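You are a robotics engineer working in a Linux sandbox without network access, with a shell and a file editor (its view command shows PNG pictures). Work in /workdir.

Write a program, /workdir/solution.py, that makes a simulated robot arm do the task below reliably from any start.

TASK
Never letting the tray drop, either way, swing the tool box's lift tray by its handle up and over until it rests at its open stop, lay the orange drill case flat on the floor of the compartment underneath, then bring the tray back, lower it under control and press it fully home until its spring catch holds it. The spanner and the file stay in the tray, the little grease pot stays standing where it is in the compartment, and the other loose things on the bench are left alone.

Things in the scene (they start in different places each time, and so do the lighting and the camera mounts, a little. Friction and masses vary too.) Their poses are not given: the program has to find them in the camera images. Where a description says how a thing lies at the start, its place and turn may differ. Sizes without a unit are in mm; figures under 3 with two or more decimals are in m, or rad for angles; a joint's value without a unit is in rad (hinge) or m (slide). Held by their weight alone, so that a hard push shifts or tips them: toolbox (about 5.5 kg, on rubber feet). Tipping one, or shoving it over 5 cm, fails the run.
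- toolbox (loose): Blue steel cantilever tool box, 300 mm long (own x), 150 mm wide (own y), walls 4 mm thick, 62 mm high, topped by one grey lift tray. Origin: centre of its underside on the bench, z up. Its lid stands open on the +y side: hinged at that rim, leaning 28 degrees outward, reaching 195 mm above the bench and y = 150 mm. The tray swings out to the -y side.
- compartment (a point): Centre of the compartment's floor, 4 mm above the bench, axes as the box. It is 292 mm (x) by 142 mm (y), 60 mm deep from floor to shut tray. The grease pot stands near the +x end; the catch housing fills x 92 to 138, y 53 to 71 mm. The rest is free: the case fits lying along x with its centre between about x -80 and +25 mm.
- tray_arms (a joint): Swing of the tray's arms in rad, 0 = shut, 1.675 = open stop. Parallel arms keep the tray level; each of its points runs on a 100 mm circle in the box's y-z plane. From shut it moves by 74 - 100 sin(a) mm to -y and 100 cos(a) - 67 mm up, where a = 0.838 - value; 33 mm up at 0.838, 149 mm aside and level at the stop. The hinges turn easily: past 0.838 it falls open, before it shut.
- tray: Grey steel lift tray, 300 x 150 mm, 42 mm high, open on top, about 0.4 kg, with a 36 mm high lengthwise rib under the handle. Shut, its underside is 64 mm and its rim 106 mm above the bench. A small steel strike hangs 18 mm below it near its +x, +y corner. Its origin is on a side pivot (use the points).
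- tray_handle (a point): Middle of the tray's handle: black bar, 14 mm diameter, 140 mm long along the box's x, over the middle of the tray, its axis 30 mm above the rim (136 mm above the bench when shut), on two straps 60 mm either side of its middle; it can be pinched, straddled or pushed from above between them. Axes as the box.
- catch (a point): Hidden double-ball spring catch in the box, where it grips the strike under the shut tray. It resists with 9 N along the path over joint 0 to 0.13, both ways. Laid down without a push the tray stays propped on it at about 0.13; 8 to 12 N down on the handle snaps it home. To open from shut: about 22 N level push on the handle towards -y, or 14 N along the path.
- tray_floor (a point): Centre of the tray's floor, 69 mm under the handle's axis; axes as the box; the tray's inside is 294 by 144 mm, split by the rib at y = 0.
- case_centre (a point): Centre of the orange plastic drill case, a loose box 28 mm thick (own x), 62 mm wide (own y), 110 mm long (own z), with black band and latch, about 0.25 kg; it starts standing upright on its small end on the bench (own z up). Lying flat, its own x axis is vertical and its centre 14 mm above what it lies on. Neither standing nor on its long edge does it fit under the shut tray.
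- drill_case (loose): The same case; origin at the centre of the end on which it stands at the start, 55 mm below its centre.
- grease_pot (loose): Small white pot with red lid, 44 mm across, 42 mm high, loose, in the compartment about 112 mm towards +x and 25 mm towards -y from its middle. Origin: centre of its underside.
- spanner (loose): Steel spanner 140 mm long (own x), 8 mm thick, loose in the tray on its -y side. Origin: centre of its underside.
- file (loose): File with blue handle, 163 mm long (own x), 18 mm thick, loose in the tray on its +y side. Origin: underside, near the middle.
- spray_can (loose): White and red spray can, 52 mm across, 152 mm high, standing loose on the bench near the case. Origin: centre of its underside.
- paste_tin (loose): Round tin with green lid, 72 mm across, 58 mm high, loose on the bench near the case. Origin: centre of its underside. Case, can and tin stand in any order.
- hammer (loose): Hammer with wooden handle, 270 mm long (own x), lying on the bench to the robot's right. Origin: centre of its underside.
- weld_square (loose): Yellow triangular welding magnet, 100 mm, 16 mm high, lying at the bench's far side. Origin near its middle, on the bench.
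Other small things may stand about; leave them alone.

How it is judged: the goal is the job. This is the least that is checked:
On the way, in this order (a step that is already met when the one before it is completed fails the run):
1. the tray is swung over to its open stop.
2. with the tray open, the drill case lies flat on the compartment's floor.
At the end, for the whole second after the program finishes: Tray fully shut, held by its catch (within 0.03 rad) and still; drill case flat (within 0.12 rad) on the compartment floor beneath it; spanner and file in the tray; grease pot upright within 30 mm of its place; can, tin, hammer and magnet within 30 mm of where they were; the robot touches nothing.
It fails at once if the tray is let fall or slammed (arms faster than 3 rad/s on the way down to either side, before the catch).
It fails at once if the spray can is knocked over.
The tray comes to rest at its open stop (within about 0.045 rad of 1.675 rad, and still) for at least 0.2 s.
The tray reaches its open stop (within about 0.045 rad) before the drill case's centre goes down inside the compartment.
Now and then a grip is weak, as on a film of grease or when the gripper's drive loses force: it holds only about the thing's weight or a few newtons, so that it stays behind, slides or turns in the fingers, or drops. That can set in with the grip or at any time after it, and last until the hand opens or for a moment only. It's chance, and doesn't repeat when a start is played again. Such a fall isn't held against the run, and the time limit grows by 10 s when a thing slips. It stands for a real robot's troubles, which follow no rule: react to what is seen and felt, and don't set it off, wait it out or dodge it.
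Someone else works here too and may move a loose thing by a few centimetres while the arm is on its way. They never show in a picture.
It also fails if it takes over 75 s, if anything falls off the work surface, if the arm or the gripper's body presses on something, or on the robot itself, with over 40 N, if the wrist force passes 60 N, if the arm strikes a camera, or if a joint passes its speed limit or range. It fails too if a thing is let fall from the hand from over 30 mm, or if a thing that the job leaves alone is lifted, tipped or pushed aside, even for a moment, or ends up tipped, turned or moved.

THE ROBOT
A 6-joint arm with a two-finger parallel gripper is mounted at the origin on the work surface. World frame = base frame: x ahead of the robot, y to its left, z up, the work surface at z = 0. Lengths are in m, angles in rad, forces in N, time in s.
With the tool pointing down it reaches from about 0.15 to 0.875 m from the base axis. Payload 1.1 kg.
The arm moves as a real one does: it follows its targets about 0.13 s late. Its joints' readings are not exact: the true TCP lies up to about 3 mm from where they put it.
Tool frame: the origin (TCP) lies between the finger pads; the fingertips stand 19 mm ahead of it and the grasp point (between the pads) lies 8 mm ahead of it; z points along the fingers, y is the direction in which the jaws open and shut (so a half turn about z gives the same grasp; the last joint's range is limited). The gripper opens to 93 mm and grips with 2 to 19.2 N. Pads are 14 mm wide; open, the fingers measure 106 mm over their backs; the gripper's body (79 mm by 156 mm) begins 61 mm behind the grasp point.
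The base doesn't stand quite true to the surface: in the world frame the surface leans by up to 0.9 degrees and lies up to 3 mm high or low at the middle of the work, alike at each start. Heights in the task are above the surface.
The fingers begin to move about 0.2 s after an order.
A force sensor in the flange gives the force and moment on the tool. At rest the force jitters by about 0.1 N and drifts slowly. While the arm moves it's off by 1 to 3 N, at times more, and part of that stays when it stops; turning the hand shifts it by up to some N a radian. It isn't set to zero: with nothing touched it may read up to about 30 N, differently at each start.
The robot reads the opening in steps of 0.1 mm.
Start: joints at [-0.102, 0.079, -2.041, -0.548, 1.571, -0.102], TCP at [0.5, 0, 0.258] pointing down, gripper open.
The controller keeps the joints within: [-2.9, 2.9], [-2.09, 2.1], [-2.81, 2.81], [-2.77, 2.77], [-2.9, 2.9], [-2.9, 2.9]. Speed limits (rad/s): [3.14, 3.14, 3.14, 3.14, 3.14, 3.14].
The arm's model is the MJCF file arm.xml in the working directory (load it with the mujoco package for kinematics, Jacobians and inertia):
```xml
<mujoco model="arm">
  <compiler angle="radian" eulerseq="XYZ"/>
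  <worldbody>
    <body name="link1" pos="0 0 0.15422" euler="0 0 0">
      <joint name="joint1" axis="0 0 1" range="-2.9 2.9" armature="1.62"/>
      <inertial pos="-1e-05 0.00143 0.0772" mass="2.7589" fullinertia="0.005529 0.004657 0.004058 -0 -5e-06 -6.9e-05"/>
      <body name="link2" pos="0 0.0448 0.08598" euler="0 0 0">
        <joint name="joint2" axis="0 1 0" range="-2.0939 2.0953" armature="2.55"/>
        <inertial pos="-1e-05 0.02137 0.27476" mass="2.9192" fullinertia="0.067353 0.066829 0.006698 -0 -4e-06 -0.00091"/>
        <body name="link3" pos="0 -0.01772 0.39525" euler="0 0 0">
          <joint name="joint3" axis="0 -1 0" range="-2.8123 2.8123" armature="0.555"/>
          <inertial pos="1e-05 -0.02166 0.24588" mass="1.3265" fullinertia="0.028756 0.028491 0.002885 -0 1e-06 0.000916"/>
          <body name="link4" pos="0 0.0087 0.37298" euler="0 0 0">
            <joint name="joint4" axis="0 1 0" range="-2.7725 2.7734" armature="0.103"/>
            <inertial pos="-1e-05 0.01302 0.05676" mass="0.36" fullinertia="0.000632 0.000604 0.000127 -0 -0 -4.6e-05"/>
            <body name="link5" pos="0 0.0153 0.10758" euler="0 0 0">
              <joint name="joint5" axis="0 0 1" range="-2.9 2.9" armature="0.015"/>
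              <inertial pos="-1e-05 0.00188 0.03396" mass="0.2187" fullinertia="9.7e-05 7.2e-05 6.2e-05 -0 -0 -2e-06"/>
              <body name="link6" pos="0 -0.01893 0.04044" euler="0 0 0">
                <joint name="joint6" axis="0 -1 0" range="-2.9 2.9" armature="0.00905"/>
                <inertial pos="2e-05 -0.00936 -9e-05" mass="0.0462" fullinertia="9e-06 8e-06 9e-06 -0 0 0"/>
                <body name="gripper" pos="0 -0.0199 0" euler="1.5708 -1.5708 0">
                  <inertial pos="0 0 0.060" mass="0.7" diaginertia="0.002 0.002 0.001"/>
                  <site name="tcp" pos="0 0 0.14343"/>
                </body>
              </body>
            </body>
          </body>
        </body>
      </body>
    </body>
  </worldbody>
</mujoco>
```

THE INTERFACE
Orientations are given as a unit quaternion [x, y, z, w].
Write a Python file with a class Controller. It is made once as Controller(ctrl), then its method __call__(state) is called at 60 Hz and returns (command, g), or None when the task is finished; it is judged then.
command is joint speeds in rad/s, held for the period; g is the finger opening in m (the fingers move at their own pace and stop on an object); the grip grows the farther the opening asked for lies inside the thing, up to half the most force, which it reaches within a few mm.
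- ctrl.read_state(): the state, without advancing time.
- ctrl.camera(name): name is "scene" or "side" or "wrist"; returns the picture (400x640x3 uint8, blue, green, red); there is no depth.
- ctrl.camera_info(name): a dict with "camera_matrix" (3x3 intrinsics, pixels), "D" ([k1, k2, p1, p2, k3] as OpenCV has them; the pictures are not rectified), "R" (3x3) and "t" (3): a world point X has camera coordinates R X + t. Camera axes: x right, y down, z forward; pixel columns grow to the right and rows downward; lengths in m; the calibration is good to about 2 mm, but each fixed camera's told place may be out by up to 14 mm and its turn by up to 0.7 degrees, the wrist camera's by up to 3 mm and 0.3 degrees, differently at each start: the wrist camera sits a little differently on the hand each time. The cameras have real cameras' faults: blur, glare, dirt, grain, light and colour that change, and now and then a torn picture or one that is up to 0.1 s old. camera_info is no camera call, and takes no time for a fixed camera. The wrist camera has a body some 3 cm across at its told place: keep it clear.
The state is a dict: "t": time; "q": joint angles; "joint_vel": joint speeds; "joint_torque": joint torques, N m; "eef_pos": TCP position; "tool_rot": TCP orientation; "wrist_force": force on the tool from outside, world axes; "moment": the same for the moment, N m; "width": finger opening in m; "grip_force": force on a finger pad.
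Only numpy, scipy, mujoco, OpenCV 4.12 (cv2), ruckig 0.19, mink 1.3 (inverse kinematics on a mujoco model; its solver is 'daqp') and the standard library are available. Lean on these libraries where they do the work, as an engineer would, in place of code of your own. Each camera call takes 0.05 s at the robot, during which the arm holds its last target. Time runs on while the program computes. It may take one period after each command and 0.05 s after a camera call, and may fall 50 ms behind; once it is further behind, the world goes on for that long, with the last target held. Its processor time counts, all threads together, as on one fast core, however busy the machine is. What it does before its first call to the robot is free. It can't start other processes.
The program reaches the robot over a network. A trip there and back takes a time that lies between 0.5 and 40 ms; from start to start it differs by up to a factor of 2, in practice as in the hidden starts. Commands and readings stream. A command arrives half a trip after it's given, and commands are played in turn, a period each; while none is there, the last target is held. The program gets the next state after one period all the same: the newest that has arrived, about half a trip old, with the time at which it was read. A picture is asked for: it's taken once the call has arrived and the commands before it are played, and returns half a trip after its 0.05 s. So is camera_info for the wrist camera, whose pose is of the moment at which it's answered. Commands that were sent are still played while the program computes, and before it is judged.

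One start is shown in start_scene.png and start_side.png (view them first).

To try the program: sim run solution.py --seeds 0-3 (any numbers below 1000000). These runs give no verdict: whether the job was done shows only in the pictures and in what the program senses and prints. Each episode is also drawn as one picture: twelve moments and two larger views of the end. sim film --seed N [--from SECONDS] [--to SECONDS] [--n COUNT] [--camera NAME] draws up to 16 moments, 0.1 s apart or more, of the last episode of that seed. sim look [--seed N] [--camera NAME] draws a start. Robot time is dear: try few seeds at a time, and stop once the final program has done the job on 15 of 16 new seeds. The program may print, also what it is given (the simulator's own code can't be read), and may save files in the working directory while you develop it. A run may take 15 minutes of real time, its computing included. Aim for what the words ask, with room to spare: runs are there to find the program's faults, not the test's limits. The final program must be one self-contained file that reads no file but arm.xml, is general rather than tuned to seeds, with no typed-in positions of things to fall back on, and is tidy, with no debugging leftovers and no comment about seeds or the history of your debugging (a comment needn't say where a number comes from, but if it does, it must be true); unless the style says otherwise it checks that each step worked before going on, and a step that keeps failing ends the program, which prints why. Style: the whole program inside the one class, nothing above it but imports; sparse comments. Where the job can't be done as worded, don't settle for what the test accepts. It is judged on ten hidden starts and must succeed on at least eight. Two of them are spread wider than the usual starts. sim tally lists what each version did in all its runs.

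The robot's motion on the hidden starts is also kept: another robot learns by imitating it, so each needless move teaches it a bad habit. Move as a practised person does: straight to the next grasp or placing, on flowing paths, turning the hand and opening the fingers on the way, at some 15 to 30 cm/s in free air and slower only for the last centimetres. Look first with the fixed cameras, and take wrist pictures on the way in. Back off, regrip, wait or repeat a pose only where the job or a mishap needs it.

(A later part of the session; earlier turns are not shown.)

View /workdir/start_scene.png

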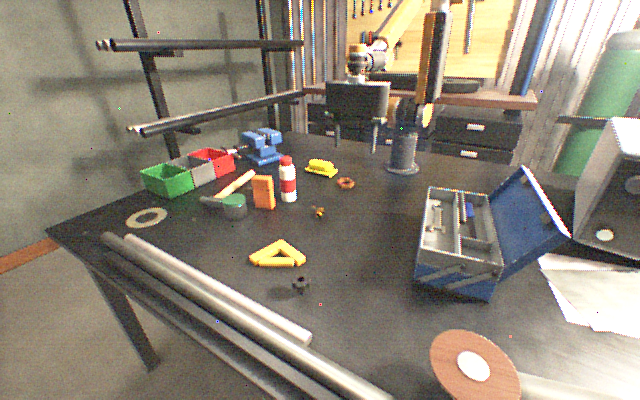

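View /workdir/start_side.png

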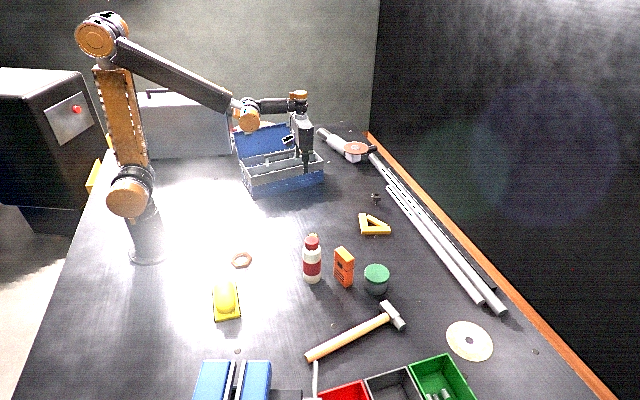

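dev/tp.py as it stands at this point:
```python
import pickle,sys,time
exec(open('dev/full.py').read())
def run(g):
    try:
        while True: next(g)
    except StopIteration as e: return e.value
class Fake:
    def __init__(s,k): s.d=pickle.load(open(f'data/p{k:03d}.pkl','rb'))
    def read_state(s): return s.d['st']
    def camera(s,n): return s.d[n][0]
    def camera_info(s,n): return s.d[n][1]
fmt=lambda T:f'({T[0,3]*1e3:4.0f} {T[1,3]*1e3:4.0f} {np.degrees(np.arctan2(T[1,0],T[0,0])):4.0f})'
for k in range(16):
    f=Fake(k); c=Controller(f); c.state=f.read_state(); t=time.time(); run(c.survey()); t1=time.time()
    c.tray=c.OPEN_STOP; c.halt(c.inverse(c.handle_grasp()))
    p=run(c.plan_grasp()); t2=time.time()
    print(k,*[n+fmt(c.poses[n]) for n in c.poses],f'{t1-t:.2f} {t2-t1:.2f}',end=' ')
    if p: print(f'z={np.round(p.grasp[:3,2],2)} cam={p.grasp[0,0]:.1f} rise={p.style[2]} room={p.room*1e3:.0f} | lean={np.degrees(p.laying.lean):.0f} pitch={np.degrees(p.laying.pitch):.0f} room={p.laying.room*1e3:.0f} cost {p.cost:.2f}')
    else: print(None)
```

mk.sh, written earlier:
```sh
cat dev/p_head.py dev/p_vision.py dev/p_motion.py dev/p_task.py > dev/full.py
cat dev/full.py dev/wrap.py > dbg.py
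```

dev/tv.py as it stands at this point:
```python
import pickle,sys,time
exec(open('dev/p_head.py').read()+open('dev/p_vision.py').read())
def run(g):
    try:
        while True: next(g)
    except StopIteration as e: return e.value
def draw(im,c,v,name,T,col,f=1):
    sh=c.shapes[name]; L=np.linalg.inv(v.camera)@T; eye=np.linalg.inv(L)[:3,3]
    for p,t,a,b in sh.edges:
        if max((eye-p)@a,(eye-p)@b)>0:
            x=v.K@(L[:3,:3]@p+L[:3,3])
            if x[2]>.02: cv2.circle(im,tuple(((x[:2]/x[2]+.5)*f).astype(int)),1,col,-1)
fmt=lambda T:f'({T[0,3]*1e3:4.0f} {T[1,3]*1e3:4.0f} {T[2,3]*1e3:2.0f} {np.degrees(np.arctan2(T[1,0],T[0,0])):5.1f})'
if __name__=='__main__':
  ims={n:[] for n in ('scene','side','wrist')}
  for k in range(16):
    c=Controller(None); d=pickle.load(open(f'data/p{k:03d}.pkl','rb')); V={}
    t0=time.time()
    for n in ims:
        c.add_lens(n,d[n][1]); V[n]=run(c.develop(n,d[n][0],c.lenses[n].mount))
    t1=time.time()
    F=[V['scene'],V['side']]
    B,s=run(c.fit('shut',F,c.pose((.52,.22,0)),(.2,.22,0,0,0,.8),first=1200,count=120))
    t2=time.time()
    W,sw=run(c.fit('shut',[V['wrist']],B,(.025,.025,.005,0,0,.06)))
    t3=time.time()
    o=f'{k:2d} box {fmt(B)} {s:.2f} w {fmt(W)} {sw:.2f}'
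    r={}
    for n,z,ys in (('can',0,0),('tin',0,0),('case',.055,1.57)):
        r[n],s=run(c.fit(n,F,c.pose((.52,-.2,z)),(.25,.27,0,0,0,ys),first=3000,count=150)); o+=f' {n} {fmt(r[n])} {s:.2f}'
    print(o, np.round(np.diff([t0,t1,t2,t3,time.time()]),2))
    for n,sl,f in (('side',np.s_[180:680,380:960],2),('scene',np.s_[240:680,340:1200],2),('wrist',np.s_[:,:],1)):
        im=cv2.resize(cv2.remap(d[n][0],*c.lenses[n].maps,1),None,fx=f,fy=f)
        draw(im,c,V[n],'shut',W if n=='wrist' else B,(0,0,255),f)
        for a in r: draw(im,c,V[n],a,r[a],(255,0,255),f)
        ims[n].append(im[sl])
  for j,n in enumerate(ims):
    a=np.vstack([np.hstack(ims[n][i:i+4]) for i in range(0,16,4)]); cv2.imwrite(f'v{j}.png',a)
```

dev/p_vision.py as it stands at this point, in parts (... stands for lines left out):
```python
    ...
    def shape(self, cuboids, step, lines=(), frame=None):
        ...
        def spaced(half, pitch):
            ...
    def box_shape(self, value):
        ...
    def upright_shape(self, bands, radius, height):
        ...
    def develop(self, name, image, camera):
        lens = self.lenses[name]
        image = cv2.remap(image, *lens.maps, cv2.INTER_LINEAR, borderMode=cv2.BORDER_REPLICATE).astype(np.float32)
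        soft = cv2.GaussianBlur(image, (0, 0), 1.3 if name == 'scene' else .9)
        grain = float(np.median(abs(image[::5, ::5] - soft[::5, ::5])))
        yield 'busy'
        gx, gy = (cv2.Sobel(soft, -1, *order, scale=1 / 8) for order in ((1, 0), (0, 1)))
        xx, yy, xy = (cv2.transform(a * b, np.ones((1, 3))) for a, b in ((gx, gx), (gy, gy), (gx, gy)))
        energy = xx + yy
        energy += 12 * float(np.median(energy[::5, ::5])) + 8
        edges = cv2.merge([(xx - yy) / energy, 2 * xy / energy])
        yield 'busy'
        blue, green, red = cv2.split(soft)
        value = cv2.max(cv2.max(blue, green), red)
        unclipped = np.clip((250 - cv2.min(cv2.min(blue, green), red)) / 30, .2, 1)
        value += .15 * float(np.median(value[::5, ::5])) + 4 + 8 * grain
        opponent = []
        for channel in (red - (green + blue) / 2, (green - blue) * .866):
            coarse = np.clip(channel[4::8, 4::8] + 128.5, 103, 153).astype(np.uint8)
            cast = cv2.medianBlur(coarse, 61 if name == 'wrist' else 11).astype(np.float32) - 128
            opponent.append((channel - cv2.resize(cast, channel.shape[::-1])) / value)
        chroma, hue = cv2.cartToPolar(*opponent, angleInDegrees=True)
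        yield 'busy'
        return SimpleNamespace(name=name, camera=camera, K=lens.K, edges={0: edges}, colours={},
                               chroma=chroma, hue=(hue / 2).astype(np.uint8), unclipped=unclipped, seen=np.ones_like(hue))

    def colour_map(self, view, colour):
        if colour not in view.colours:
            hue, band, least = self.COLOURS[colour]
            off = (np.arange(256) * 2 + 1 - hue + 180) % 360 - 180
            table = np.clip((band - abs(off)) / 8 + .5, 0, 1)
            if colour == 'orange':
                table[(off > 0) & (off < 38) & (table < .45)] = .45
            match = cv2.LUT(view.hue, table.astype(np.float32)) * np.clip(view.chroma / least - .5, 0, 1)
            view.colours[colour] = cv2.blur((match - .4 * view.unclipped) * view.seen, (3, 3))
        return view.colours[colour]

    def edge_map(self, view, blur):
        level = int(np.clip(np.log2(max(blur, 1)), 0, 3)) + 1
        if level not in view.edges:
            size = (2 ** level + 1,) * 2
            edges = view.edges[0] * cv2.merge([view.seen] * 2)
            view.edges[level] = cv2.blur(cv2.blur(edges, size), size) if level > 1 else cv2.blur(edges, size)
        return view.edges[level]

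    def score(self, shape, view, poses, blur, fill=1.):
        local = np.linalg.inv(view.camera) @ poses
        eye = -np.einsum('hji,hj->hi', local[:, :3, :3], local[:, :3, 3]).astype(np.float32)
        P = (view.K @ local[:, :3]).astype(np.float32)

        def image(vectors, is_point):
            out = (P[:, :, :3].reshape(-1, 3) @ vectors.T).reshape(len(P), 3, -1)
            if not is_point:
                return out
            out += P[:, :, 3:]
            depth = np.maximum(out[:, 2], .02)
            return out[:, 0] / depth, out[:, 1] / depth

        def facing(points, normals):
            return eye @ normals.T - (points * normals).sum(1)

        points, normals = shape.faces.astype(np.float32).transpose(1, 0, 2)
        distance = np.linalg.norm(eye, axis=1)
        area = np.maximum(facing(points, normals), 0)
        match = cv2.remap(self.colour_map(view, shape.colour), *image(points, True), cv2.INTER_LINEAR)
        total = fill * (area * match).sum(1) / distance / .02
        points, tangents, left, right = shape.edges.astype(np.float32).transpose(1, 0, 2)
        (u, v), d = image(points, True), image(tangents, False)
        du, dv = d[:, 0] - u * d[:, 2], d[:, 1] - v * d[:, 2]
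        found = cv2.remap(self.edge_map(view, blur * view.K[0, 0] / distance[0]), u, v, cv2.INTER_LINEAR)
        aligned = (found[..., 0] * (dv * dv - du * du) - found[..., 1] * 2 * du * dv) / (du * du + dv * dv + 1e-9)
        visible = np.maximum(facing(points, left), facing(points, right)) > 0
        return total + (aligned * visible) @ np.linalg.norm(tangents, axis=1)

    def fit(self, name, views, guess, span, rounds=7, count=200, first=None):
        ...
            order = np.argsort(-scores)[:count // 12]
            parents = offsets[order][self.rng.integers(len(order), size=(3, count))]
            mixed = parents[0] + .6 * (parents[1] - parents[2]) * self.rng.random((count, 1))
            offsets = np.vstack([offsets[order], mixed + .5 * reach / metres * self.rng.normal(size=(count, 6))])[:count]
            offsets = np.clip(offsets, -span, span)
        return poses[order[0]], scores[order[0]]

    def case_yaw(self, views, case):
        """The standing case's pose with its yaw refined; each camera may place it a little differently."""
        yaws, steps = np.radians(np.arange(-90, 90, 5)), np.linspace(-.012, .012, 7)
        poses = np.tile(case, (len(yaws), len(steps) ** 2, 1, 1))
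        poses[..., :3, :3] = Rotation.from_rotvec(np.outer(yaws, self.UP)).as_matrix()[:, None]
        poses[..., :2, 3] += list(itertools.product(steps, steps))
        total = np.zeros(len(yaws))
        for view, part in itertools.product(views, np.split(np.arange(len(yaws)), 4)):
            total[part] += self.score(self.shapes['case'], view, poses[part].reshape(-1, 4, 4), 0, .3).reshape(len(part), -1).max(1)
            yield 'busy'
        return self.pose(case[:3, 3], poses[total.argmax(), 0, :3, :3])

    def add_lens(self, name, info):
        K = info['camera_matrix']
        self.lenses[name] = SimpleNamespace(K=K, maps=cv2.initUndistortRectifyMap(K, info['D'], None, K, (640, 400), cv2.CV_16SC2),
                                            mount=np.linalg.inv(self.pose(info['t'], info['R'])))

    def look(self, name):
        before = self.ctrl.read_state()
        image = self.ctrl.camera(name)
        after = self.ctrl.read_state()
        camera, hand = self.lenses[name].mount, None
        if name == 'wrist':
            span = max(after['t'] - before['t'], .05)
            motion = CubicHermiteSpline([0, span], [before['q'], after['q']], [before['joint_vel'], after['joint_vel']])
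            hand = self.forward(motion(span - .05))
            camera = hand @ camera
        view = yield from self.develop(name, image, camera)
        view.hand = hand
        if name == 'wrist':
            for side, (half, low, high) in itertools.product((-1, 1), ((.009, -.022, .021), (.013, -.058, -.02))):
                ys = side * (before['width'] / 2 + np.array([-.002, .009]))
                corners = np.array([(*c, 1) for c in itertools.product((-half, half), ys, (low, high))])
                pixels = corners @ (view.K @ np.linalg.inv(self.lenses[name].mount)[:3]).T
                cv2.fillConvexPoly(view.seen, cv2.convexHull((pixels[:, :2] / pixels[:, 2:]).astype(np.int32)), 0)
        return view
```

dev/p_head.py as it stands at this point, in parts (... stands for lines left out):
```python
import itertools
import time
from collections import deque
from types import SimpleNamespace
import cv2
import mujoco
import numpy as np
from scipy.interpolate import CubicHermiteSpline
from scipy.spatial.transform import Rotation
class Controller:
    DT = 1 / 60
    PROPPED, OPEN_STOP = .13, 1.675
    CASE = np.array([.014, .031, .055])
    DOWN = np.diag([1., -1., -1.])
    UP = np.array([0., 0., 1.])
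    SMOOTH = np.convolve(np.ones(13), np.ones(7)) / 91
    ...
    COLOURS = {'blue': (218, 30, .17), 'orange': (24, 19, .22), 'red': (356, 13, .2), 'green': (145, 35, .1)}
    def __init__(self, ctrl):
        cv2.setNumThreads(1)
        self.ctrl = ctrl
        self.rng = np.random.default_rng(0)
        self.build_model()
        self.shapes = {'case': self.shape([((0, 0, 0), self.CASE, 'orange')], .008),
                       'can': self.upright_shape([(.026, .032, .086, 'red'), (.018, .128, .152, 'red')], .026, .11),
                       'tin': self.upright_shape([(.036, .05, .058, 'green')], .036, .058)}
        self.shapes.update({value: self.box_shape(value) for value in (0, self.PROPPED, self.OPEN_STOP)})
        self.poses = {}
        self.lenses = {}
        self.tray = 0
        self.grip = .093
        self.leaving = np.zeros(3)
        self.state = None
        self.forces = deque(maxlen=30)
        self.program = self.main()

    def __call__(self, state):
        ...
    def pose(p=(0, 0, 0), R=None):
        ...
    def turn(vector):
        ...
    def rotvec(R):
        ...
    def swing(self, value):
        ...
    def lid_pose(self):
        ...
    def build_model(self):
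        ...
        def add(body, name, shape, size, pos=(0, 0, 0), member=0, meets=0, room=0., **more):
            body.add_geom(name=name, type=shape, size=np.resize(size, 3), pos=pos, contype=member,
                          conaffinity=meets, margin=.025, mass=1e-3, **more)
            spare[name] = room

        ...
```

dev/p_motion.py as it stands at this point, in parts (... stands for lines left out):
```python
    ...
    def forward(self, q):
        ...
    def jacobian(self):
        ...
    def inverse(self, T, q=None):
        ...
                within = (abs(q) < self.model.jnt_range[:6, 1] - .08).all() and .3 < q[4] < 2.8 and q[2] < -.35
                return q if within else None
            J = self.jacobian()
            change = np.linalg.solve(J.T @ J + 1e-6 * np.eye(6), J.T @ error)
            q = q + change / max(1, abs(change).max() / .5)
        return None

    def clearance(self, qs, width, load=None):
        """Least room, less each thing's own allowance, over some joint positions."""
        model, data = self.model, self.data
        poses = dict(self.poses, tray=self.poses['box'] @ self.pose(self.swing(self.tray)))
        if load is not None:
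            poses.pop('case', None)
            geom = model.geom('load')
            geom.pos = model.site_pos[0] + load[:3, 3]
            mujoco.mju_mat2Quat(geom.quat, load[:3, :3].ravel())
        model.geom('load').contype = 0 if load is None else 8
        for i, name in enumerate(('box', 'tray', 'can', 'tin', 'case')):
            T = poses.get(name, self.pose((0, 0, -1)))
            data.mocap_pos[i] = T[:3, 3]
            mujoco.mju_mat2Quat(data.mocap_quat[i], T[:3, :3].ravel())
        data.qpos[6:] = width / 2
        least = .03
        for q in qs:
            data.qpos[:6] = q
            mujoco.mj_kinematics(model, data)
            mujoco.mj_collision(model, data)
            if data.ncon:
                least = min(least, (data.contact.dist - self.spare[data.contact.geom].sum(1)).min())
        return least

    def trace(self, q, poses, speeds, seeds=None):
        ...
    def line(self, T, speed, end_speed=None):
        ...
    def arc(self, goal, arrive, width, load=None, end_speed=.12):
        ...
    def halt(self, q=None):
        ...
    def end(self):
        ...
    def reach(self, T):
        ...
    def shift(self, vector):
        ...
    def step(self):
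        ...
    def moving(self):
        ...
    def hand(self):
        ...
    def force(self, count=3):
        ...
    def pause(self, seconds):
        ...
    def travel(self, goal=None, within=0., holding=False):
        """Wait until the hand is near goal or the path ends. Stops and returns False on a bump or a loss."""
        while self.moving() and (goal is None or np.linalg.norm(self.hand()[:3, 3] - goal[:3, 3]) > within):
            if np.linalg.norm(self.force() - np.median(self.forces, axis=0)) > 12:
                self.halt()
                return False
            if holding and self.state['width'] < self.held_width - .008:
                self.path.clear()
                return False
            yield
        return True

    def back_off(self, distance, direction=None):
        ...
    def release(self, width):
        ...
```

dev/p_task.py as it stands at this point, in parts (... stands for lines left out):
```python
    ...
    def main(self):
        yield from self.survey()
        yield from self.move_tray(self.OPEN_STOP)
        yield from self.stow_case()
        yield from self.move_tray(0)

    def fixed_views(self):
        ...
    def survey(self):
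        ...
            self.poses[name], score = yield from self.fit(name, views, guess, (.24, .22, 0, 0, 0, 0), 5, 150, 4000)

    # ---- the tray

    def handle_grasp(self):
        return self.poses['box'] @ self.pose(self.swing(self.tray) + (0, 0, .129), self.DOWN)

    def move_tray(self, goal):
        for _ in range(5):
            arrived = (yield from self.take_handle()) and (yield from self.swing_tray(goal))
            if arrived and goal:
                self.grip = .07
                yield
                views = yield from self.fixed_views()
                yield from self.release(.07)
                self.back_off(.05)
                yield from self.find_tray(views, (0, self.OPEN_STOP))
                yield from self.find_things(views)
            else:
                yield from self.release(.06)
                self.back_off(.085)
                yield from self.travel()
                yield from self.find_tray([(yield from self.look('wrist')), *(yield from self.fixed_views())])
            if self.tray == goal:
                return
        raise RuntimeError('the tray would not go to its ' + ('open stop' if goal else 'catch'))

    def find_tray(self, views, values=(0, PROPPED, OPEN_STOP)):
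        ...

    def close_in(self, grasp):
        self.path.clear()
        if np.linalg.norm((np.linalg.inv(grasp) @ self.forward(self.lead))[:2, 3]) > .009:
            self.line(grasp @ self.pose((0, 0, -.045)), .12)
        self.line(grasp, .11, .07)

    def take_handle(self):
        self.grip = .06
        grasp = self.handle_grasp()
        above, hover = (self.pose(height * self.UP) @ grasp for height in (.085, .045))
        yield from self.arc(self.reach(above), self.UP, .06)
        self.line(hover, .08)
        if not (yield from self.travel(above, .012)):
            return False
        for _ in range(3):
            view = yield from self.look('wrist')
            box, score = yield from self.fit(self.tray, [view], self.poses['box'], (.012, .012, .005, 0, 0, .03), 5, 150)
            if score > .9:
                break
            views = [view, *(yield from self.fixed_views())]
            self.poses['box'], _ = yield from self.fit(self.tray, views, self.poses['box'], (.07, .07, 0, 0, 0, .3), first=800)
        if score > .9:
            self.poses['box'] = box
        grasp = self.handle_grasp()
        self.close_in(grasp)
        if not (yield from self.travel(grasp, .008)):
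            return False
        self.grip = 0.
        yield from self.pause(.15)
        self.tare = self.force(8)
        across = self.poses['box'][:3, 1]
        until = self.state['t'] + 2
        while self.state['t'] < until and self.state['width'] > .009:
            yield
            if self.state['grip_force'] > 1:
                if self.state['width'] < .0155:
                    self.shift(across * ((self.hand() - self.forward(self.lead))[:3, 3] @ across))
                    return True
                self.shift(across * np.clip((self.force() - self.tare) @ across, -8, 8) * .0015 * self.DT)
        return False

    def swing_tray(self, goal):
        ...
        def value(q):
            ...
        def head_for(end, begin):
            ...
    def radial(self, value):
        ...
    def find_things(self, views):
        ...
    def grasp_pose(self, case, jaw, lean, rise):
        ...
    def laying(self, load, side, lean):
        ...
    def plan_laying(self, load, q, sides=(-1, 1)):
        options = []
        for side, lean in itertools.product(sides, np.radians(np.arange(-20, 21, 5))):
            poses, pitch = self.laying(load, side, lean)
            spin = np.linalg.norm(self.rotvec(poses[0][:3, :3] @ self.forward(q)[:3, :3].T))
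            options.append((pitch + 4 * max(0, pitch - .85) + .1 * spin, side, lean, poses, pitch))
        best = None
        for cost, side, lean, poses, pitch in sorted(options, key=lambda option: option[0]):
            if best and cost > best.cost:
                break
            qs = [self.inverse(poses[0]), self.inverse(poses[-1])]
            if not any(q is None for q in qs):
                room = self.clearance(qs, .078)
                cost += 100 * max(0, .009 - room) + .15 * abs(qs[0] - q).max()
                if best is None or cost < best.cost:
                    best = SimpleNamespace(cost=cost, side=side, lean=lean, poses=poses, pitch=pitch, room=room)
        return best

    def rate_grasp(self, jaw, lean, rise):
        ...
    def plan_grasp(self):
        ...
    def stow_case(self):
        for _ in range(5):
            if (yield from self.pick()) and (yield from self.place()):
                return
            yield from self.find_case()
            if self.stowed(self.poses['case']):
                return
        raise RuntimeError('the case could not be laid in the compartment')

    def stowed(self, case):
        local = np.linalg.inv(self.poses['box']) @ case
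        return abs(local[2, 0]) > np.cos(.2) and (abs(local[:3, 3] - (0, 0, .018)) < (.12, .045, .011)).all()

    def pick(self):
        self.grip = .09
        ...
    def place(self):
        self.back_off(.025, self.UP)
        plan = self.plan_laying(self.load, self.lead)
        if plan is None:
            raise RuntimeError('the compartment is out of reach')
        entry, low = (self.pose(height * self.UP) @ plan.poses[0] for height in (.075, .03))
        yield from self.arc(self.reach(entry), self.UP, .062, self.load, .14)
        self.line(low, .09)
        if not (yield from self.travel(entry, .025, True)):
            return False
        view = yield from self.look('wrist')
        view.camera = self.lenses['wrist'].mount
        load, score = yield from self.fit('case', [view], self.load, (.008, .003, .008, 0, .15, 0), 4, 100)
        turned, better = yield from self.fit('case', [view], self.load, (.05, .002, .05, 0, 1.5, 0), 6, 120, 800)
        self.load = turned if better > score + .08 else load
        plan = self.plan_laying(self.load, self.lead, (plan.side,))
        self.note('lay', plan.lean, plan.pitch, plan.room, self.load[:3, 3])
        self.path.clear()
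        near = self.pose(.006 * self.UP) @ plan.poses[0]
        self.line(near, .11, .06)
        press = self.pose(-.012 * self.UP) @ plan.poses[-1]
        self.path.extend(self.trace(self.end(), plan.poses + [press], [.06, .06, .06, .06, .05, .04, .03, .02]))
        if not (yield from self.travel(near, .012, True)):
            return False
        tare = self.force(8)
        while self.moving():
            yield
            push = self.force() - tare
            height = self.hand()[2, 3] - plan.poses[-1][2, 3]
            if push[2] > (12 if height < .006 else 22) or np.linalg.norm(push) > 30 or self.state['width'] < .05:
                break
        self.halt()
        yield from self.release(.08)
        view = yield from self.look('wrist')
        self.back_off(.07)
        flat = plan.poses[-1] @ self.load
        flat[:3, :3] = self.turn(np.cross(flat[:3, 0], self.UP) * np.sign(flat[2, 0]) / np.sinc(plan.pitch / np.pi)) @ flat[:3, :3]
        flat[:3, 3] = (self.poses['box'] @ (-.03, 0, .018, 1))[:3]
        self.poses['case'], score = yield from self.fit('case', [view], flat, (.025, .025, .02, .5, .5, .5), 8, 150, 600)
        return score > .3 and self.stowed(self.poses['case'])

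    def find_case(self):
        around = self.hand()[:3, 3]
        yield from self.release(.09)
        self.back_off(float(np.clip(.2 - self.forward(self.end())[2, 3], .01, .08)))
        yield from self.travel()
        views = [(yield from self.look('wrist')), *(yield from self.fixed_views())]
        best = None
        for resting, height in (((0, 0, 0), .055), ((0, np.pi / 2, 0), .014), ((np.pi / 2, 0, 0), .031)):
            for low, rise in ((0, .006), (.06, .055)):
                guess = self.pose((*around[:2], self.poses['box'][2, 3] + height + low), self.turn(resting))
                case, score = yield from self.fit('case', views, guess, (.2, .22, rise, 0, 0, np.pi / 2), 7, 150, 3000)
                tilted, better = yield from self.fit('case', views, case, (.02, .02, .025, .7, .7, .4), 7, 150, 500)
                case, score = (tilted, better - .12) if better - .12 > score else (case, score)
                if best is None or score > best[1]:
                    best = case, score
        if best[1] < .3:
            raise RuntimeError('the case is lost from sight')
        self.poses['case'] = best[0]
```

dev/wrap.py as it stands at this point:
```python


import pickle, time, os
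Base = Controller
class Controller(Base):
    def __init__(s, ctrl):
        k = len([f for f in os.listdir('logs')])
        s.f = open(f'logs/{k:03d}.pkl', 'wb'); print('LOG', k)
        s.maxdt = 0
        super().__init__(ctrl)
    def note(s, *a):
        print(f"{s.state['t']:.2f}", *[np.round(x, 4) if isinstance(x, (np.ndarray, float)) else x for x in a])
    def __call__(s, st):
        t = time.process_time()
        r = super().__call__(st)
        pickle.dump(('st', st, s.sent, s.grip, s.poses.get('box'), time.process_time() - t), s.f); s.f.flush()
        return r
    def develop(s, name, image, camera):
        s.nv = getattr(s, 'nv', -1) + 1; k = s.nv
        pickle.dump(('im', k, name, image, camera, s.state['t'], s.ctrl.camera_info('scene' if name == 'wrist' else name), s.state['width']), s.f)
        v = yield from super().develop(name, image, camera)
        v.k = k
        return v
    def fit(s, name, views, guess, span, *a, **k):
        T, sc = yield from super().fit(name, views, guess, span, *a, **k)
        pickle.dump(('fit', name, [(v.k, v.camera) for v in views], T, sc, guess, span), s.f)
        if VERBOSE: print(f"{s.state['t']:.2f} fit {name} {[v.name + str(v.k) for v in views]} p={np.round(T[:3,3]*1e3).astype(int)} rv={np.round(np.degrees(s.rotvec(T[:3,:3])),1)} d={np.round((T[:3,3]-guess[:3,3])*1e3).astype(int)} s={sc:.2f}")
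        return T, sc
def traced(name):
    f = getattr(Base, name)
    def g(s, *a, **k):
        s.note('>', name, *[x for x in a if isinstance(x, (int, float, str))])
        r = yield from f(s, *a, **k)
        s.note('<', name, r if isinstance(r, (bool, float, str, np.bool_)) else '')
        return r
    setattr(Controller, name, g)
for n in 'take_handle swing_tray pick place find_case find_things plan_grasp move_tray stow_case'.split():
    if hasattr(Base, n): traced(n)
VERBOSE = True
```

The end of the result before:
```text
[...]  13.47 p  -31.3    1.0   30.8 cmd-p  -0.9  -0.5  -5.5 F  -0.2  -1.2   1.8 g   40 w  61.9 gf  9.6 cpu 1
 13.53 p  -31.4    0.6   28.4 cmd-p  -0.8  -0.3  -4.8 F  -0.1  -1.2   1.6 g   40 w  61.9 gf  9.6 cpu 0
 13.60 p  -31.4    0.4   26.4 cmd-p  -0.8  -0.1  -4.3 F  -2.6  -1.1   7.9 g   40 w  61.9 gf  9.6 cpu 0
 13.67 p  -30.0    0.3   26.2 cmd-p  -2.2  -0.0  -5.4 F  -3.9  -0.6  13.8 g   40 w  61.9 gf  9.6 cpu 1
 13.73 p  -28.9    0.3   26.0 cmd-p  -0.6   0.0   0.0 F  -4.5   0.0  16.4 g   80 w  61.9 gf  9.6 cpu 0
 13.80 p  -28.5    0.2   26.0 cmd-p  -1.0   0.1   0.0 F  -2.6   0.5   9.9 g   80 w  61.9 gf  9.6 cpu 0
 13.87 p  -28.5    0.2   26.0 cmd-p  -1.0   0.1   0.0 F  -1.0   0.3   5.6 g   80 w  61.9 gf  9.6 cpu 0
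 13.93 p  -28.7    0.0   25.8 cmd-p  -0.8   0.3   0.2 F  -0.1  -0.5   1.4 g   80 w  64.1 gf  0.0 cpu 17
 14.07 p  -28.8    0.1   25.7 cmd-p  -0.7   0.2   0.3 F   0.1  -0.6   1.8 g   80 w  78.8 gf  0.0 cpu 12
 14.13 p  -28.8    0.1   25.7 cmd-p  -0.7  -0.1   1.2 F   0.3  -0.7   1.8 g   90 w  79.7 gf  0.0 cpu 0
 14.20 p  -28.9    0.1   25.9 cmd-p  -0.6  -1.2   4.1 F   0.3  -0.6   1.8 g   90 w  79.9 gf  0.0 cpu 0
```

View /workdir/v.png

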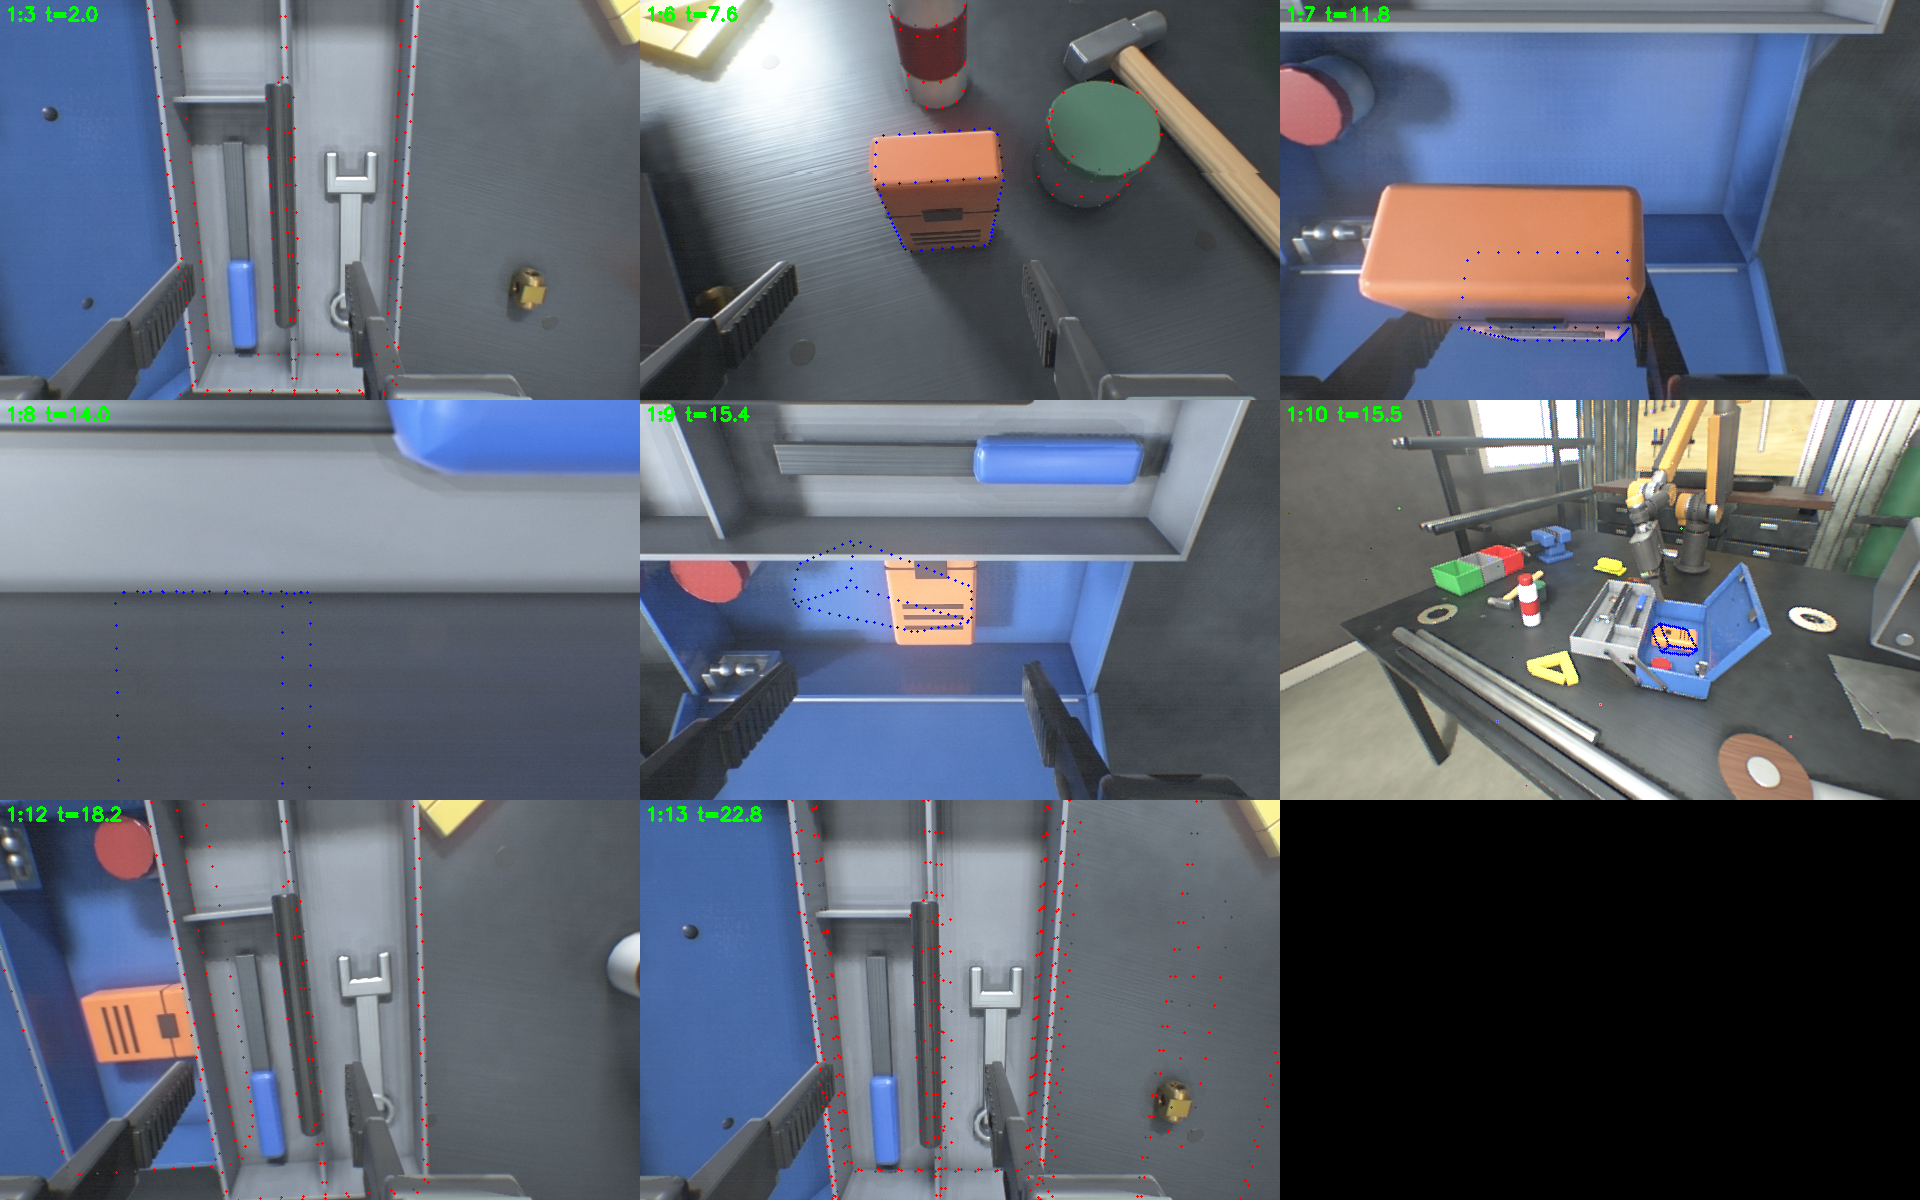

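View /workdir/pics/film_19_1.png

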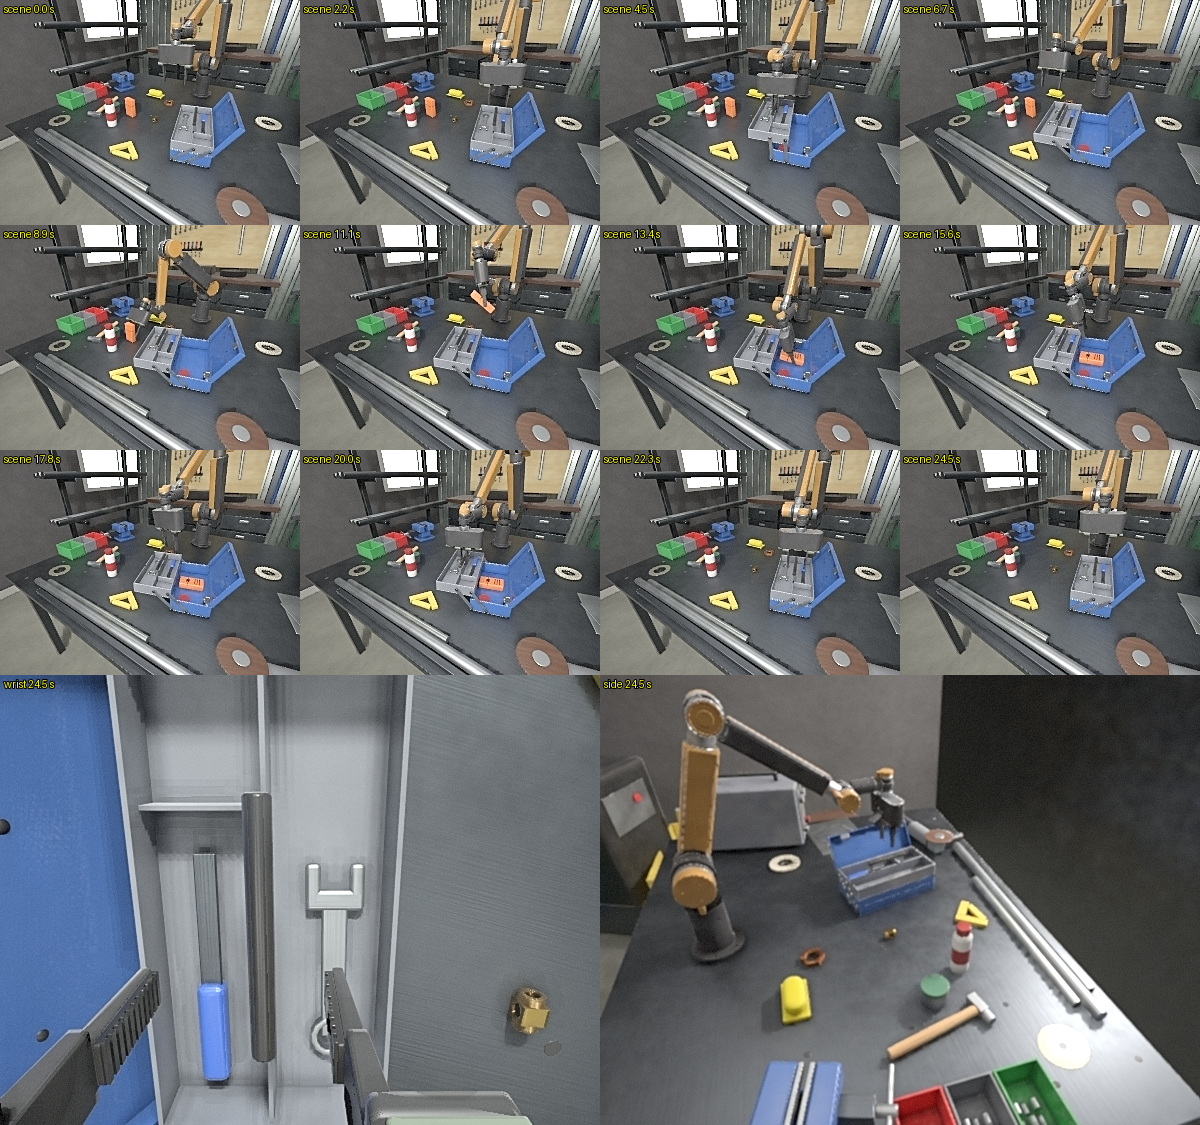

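```bash
cd /workdir; python - <<'E'
v=open('dev/p_vision.py').read()
v=v.replace(", seen=np.ones_like(hue))",")").replace("(match - .4 * view.unclipped) * view.seen","match - .4 * view.unclipped")
v=v.replace("            edges = view.edges[0] * cv2.merge([view.seen] * 2)\n","            edges = view.edges[0]\n")
a=v.index("    def score("); b=v.index("    def case_yaw")
v=v[:a]+'''    def unhidden(self, name, view, pose):
        """The samples of a shape at this pose that nothing else hides from the camera."""
        shape = self.shapes[name]
        self.arrange(view.width, without=name if isinstance(name, str) else None)
        self.forward(view.q)
        eye = view.camera[:3, 3]
        rays = np.vstack([shape.faces[:, 0], shape.edges[:, 0]]) @ pose[:3, :3].T + pose[:3, 3] - eye
        lengths = np.linalg.norm(rays, axis=1)
        hits, distances = np.zeros(len(rays), np.int32), np.zeros(len(rays))
        groups = np.array([1, isinstance(name, str), 0, 0, 0, 0], np.uint8)
        mujoco.mj_multiRay(self.model, self.data, eye.copy(), (rays / lengths[:, None]).ravel(), groups, True, -1,
                           hits, distances, None, len(rays), 3.)
        clear = (hits < 0) | (distances > lengths - .006)
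        clear[[0, -1]] = True
        return SimpleNamespace(faces=shape.faces[clear[:len(shape.faces)]], edges=shape.edges[clear[len(shape.faces):]], colour=shape.colour)

    def score(self, shape, view, poses, distance, blur, fill=1.):
        """How well the picture bears out each pose, roughly in metres of matched outline."""
        local = np.linalg.inv(view.camera) @ poses
        eye = -np.einsum('hji,hj->hi', local[:, :3, :3], local[:, :3, 3]).astype(np.float32)
        P = (view.K @ local[:, :3]).astype(np.float32)
        scale = view.K[0, 0] / distance

        def image(vectors):
            return (P[:, :, :3].reshape(-1, 3) @ vectors.T).reshape(len(P), 3, -1)

        def project(points):
            out = image(points) + P[:, :, 3:]
            depth = np.maximum(out[:, 2], .02)
            return out[:, 0] / depth, out[:, 1] / depth, depth

        def facing(points, normals):
            return eye @ normals.T - (points * normals).sum(1)

        points, normals = shape.faces.astype(np.float32).transpose(1, 0, 2)
        u, v, depth = project(points)
        area = np.maximum(facing(points, normals), 0) / (depth * depth * depth)
        filled = (area * cv2.remap(self.colour_map(view, shape.colour), u, v, cv2.INTER_LINEAR)).sum(1) * distance ** 2
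        points, tangents, left, right = shape.edges.astype(np.float32).transpose(1, 0, 2)
        (u, v, depth), d = project(points), image(tangents)
        du, dv = (d[:, 0] - u * d[:, 2]) / depth, (d[:, 1] - v * d[:, 2]) / depth
        found = cv2.remap(self.edge_map(view, blur * scale), u, v, cv2.INTER_LINEAR)
        aligned = (found[..., 0] * (dv * dv - du * du) - found[..., 1] * 2 * du * dv) / np.sqrt(du * du + dv * dv + 1e-9)
        visible = np.maximum(facing(points, left), facing(points, right)) > 0
        return fill * filled / .025 + (aligned * visible).sum(1) / scale

    def fit(self, name, views, guess, span, rounds=7, count=200, first=None, axes=np.eye(3)):
        """The best pose within guess +- span (shift, then turn, along axes), and its score."""
        shape, span = self.shapes[name], np.array(span, float)
        batch = max(20, 70000 // (len(shape.faces) + 2 * len(shape.edges)))
        offsets = self.rng.uniform(-1, 1, (first or count, 6)) * span
        offsets[0] = 0
        metres = np.repeat([1, np.linalg.norm(shape.edges[:, 0].std(0))], 3)
        extents = 2 * (span * metres)[span > 0]
        spacing = (extents.prod() / len(offsets)) ** (1 / len(extents))
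        distances = [np.linalg.norm((view.camera - guess)[:3, 3]) for view in views]
        best = guess
        for reach in np.geomspace(max(spacing, .002), .0005, rounds):
            poses = np.tile(guess, (len(offsets), 1, 1))
            poses[:, :3, 3] += offsets[:, :3] @ axes.T
            poses[:, :3, :3] = Rotation.from_rotvec(offsets[:, 3:] @ axes.T).as_matrix() @ guess[:3, :3]
            scores = np.zeros(len(poses))
            for view, distance in zip(views, distances):
                seen = shape if best is guess and span[0] > .03 else self.unhidden(name, view, best)
                for i in range(0, len(poses), batch):
                    scores[i:i + batch] += self.score(seen, view, poses[i:i + batch], distance, .6 * reach)
                    yield 'busy'
            order = np.argsort(-scores)[:max(3, count // 12)]
            best = poses[order[0]]
            parents = offsets[order][self.rng.integers(len(order), size=(3, count))]
            mixed = parents[0] + .6 * (parents[1] - parents[2]) * self.rng.random((count, 1))
            offsets = np.vstack([offsets[order], mixed + .5 * reach / metres * self.rng.normal(size=(count, 6))])[:count]
            offsets = np.clip(offsets, -span, span)
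        return best, scores[order[0]]

'''+v[b:]
v=v.replace("""            total[part] += self.score(self.shapes['case'], view, poses[part].reshape(-1, 4, 4), 0, .3).reshape(len(part), -1).max(1)
""","""            distance = np.linalg.norm((view.camera - case)[:3, 3])
            scores = self.score(self.shapes['case'], view, poses[part].reshape(-1, 4, 4), distance, 0, .3)
            total[part] += scores.reshape(len(part), -1).max(1)
""")
v=v[:v.index("    def look(")]+'''    def look(self, name):
        before = self.ctrl.read_state()
        image = self.ctrl.camera(name)
        after = self.ctrl.read_state()
        span = max(after['t'] - before['t'], .05)
        motion = CubicHermiteSpline([0, span], [before['q'], after['q']], [before['joint_vel'], after['joint_vel']])
        q, mount = motion(span - .05), self.lenses[name].mount
        view = yield from self.develop(name, image, self.forward(q) @ mount if name == 'wrist' else mount)
        view.q, view.width = q, after['width']
        return view

'''
open('dev/p_vision.py','w').write(v)

h=open('dev/p_head.py').read()
h=h.replace("self.shape([((0, 0, 0), self.CASE, 'orange')], .008)","self.shape([((0, 0, 0), self.CASE - .001, 'orange')], .007)")
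h=h.replace("""            body.add_geom(name=name,""","""            # Ray groups: 0 the robot, 1 the things, 2 hulls that hide nothing.
            group = 2 if name in ('camera', 'load', 'case', 'bench', 'clutter') else int(not member)
            body.add_geom(group=group, name=name,""")
open('dev/p_head.py','w').write(h)

m=open('dev/p_motion.py').read()
a=m.index("    def clearance("); b=m.index("        least = .03")
m=m[:a]+'''    def arrange(self, width, without=None):
        poses = {name: T for name, T in self.poses.items() if name != without}
        if 'box' in poses:
            poses['tray'] = poses['box'] @ self.pose(self.swing(self.tray))
        for i, name in enumerate(('box', 'tray', 'can', 'tin', 'case')):
            T = poses.get(name, self.pose((0, 0, -1)))
            self.data.mocap_pos[i] = T[:3, 3]
            mujoco.mju_mat2Quat(self.data.mocap_quat[i], T[:3, :3].ravel())
        self.data.qpos[6:] = width / 2

    def clearance(self, qs, width, load=None):
        """The least room, less each thing's own allowance, over some joint positions."""
        model, data = self.model, self.data
        self.arrange(width, None if load is None else 'case')
        geom = model.geom('load')
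        geom.contype = 0 if load is None else 8
        if load is not None:
            geom.pos = model.site_pos[0] + load[:3, 3]
            mujoco.mju_mat2Quat(geom.quat, load[:3, :3].ravel())
'''+m[b:]
open('dev/p_motion.py','w').write(m)

t=open('dev/p_task.py').read()
t=t.replace("""        yield from self.move_tray(0)
""","""        yield from self.move_tray(0, poised=True)
""")
t=t.replace("""    def move_tray(self, goal):
        for _ in range(5):
            arrived = (yield from self.take_handle()) and (yield from self.swing_tray(goal))
""","""    def move_tray(self, goal, poised=False):
        for _ in range(5):
            poised = poised or (yield from self.approach_handle())
            arrived = poised and (yield from self.take_handle()) and (yield from self.swing_tray(goal))
            poised = False
""")
t=t.replace("    def take_handle(self):\n","    def approach_handle(self):\n")
t=t.replace("""        if not (yield from self.travel(above, .012)):
            return False""","""        if not (yield from self.travel(above, .012)):
            return None""")
t=t.replace("""        grasp = self.handle_grasp()
        self.close_in(grasp)
        if not (yield from self.travel(grasp, .008)):""","""        self.close_in(self.handle_grasp())
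        return view

    def take_handle(self):
        if not (yield from self.travel(self.handle_grasp(), .008)):""")
t=t.replace("""        for _ in range(5):
            if (yield from self.pick()) and (yield from self.place()):
                return
            yield from self.find_case()
            if self.stowed(self.poses['case']):
                return
        raise""","""        found_inside = False
        for _ in range(6):
            if found_inside or ((yield from self.pick()) and (yield from self.place())):
                view = yield from self.approach_handle()
                if view and (found_inside or (yield from self.lies_flat(view))):
                    return
                self.path.clear()
            yield from self.find_case()
            found_inside = self.stowed(self.poses['case'])
        raise""")
t=t.replace("""    def stowed(self""","""    def lies_flat(self, view):
        flat, score = yield from self.fit('case', [view], self.poses['case'], (.025, .025, .004, 0, 0, .3), 5, 80, 250)
        _, tilted = yield from self.fit('case', [view], flat, (.02, .02, .025, .6, .6, .3), 5, 100, 300)
        return score > max(.15, .75 * tilted)

    def stowed(self""")
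t=t.replace("""        view.camera = self.lenses['wrist'].mount
        load, score = yield from self.fit('case', [view], self.load, (.008, .003, .008, 0, .15, 0), 4, 100)
        turned, better = yield from self.fit('case', [view], self.load, (.05, .002, .05, 0, 1.5, 0), 6, 120, 800)
        self.load = turned if better > score + .08 else load
""","""        hand = self.forward(view.q)
        held, score = yield from self.fit('case', [view], hand @ self.load, (.005, .003, .005, 0, .15, 0), 4, 80, axes=hand[:3, :3])
        moved, better = yield from self.fit('case', [view], held, (.05, .001, .05, 0, 1.5, 0), 6, 120, 800, hand[:3, :3])
        self.load = np.linalg.inv(hand) @ (moved if better > 1.3 * score else held)
""")
a=t.index("        self.halt()\n        yield from self.release(.08)"); b=t.index("    def find_case")
t=t[:a]+'''        self.halt()
        yield from self.release(.08)
        self.back_off(.06)
        self.poses['case'] = self.poses['box'] @ self.pose((-.03, 0, .018), np.array([[0, 1, 0], [0, 0, 1], [1, 0, 0]]))
        return abs(height) < .014

'''+t[b:]
t=t.replace("options.append((pitch + 4 * max(0, pitch - .85) + .1 * spin","options.append((pitch + 3 * max(0, pitch - .9) + .1 * spin")
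t=t.replace("cost += 100 * max(0, .009 - room) +","cost += 100 * max(0, .008 - room) + 30 * max(0, .016 - room) +")
t=t.replace("        tare = self.force(8)\n        while self.moving():","        tare, height = self.force(8), 1\n        while self.moving():")
open('dev/p_task.py','w').write(t)
w=open('dev/wrap.py').read()
w=w.replace("""        v = yield from super().develop(name, image, camera)
        v.k = k
        return v
""","""        v = yield from super().develop(name, image, camera)
        v.k = k
        return v
    def look(s, name):
        v = yield from super().look(name)
        pickle.dump(('view', v.k, v.q, v.width, dict(s.poses), s.tray), s.f)
        return v
""").replace("take_handle swing","approach_handle lies_flat take_handle swing").replace("s={sc:.2f}","s={sc:.2f}")
open('dev/wrap.py','w').write(w)
E
sh dev/mk.sh; OPENBLAS_NUM_THREADS=1 python dev/tp.py
```

```text
0 box( 523  198  -16) case( 399 -154   -5) can( 567 -249    0) tin( 471 -330    0) 0.47 0.26 z=[-0.5   0.04 -0.87] cam=0.9 rise=0 room=6 | lean=-10 pitch=50 room=9 cost 2.06
1 box( 555  133   16) case( 521 -252  -10) can( 654 -275    0) tin( 543 -363    0) 0.46 0.06 z=[ 0.63 -0.11 -0.77] cam=0.8 rise=0 room=22 | lean=15 pitch=35 room=11 cost 1.37
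2 box( 535  216  -13) case( 599 -232  -30) can( 458 -215    0) tin( 525 -374    0) 0.43 0.11 z=[-0.56  0.32 -0.77] cam=0.7 rise=0 room=19 | lean=-10 pitch=40 room=10 cost 1.56
3 box( 531   30    3) case( 522 -262    0) can( 630 -215    0) tin( 425 -219    0) 0.44 0.27 z=[ 0.5   0.   -0.87] cam=-0.9 rise=0.015 room=5 | lean=0 pitch=60 room=11 cost 2.98
4 box( 567  105  -14) case( 607 -340  -10) can( 533 -307    0) tin( 450 -240    0) 0.43 0.10 z=[-0.49  0.09 -0.87] cam=0.9 rise=0 room=15 | lean=-10 pitch=50 room=9 cost 1.87
5 box( 490  249   -7) case( 504 -476  -30) can( 672 -247    0) tin( 496 -273    0) 0.42 0.10 z=[ 0.56 -0.32 -0.77] cam=0.7 rise=0 room=19 | lean=15 pitch=35 room=11 cost 1.44
6 box( 502  190   -4) case( 517 -178   -5) can( 602 -235    0) tin( 589 -342    0) 0.43 0.15 z=[ 0.64 -0.06 -0.77] cam=0.8 rise=0 room=19 | lean=15 pitch=35 room=11 cost 1.49
7 box( 534  207   -9) case( 658 -194   30) can( 472 -233    0) tin( 560 -377    0) 0.49 0.20 z=[-0.66 -0.38 -0.64] cam=0.6 rise=0 room=16 | lean=0 pitch=40 room=10 cost 1.48
8 box( 554  206   10) case( 555 -411    0) can( 422 -247    0) tin( 618 -266    0) 0.46 0.21 z=[ 0.64  0.   -0.77] cam=0.8 rise=0 room=21 | lean=15 pitch=35 room=11 cost 1.41
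9 box( 496  136   10) case( 635 -274   15) can( 636 -385    0) tin( 448 -229    0) 0.40 0.11 z=[-0.62 -0.17 -0.77] cam=-0.7 rise=0 room=19 | lean=15 pitch=35 room=11 cost 1.60
10 box( 567  144  -11) case( 539 -349   35) can( 441 -230    0) tin( 609 -230    0) 0.45 0.17 z=[ 0.63  0.44 -0.64] cam=-0.5 rise=0 room=22 | lean=-5 pitch=35 room=16 cost 1.13
11 box( 522  186  -16) case( 518 -339    5) can( 616 -390    0) tin( 415 -238    0) 0.48 0.14 z=[ 0.76  0.07 -0.64] cam=-0.6 rise=0 room=14 | lean=-10 pitch=30 room=10 cost 1.51
12 box( 452  276  -10) case( 563 -175  -10) can( 570 -333    0) tin( 620 -213    0) 0.46 0.14 z=[ 0.63 -0.11 -0.77] cam=0.8 rise=0 room=16 | lean=0 pitch=50 room=13 cost 1.54
13 box( 562  118   -8) case( 608 -276   10) can( 678 -206    0) tin( 453 -288    0) 0.46 0.13 z=[ 0.63  0.11 -0.77] cam=0.8 rise=0 room=21 | lean=0 pitch=50 room=13 cost 1.33
14 box( 568   17   14) case( 395 -216   -5) can( 612 -240    0) tin( 549 -343    0) 0.47 0.10 z=[ 0.64 -0.06 -0.77] cam=0.8 rise=0 room=19 | lean=15 pitch=35 room=11 cost 1.45
15 box( 507  116  -15) case( 417 -368   30) can( 622 -241    0) tin( 519 -303    0) 0.46 0.12 z=[ 0.66  0.38 -0.64] cam=-0.6 rise=0 room=23 | lean=-5 pitch=35 room=16 cost 1.13
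```

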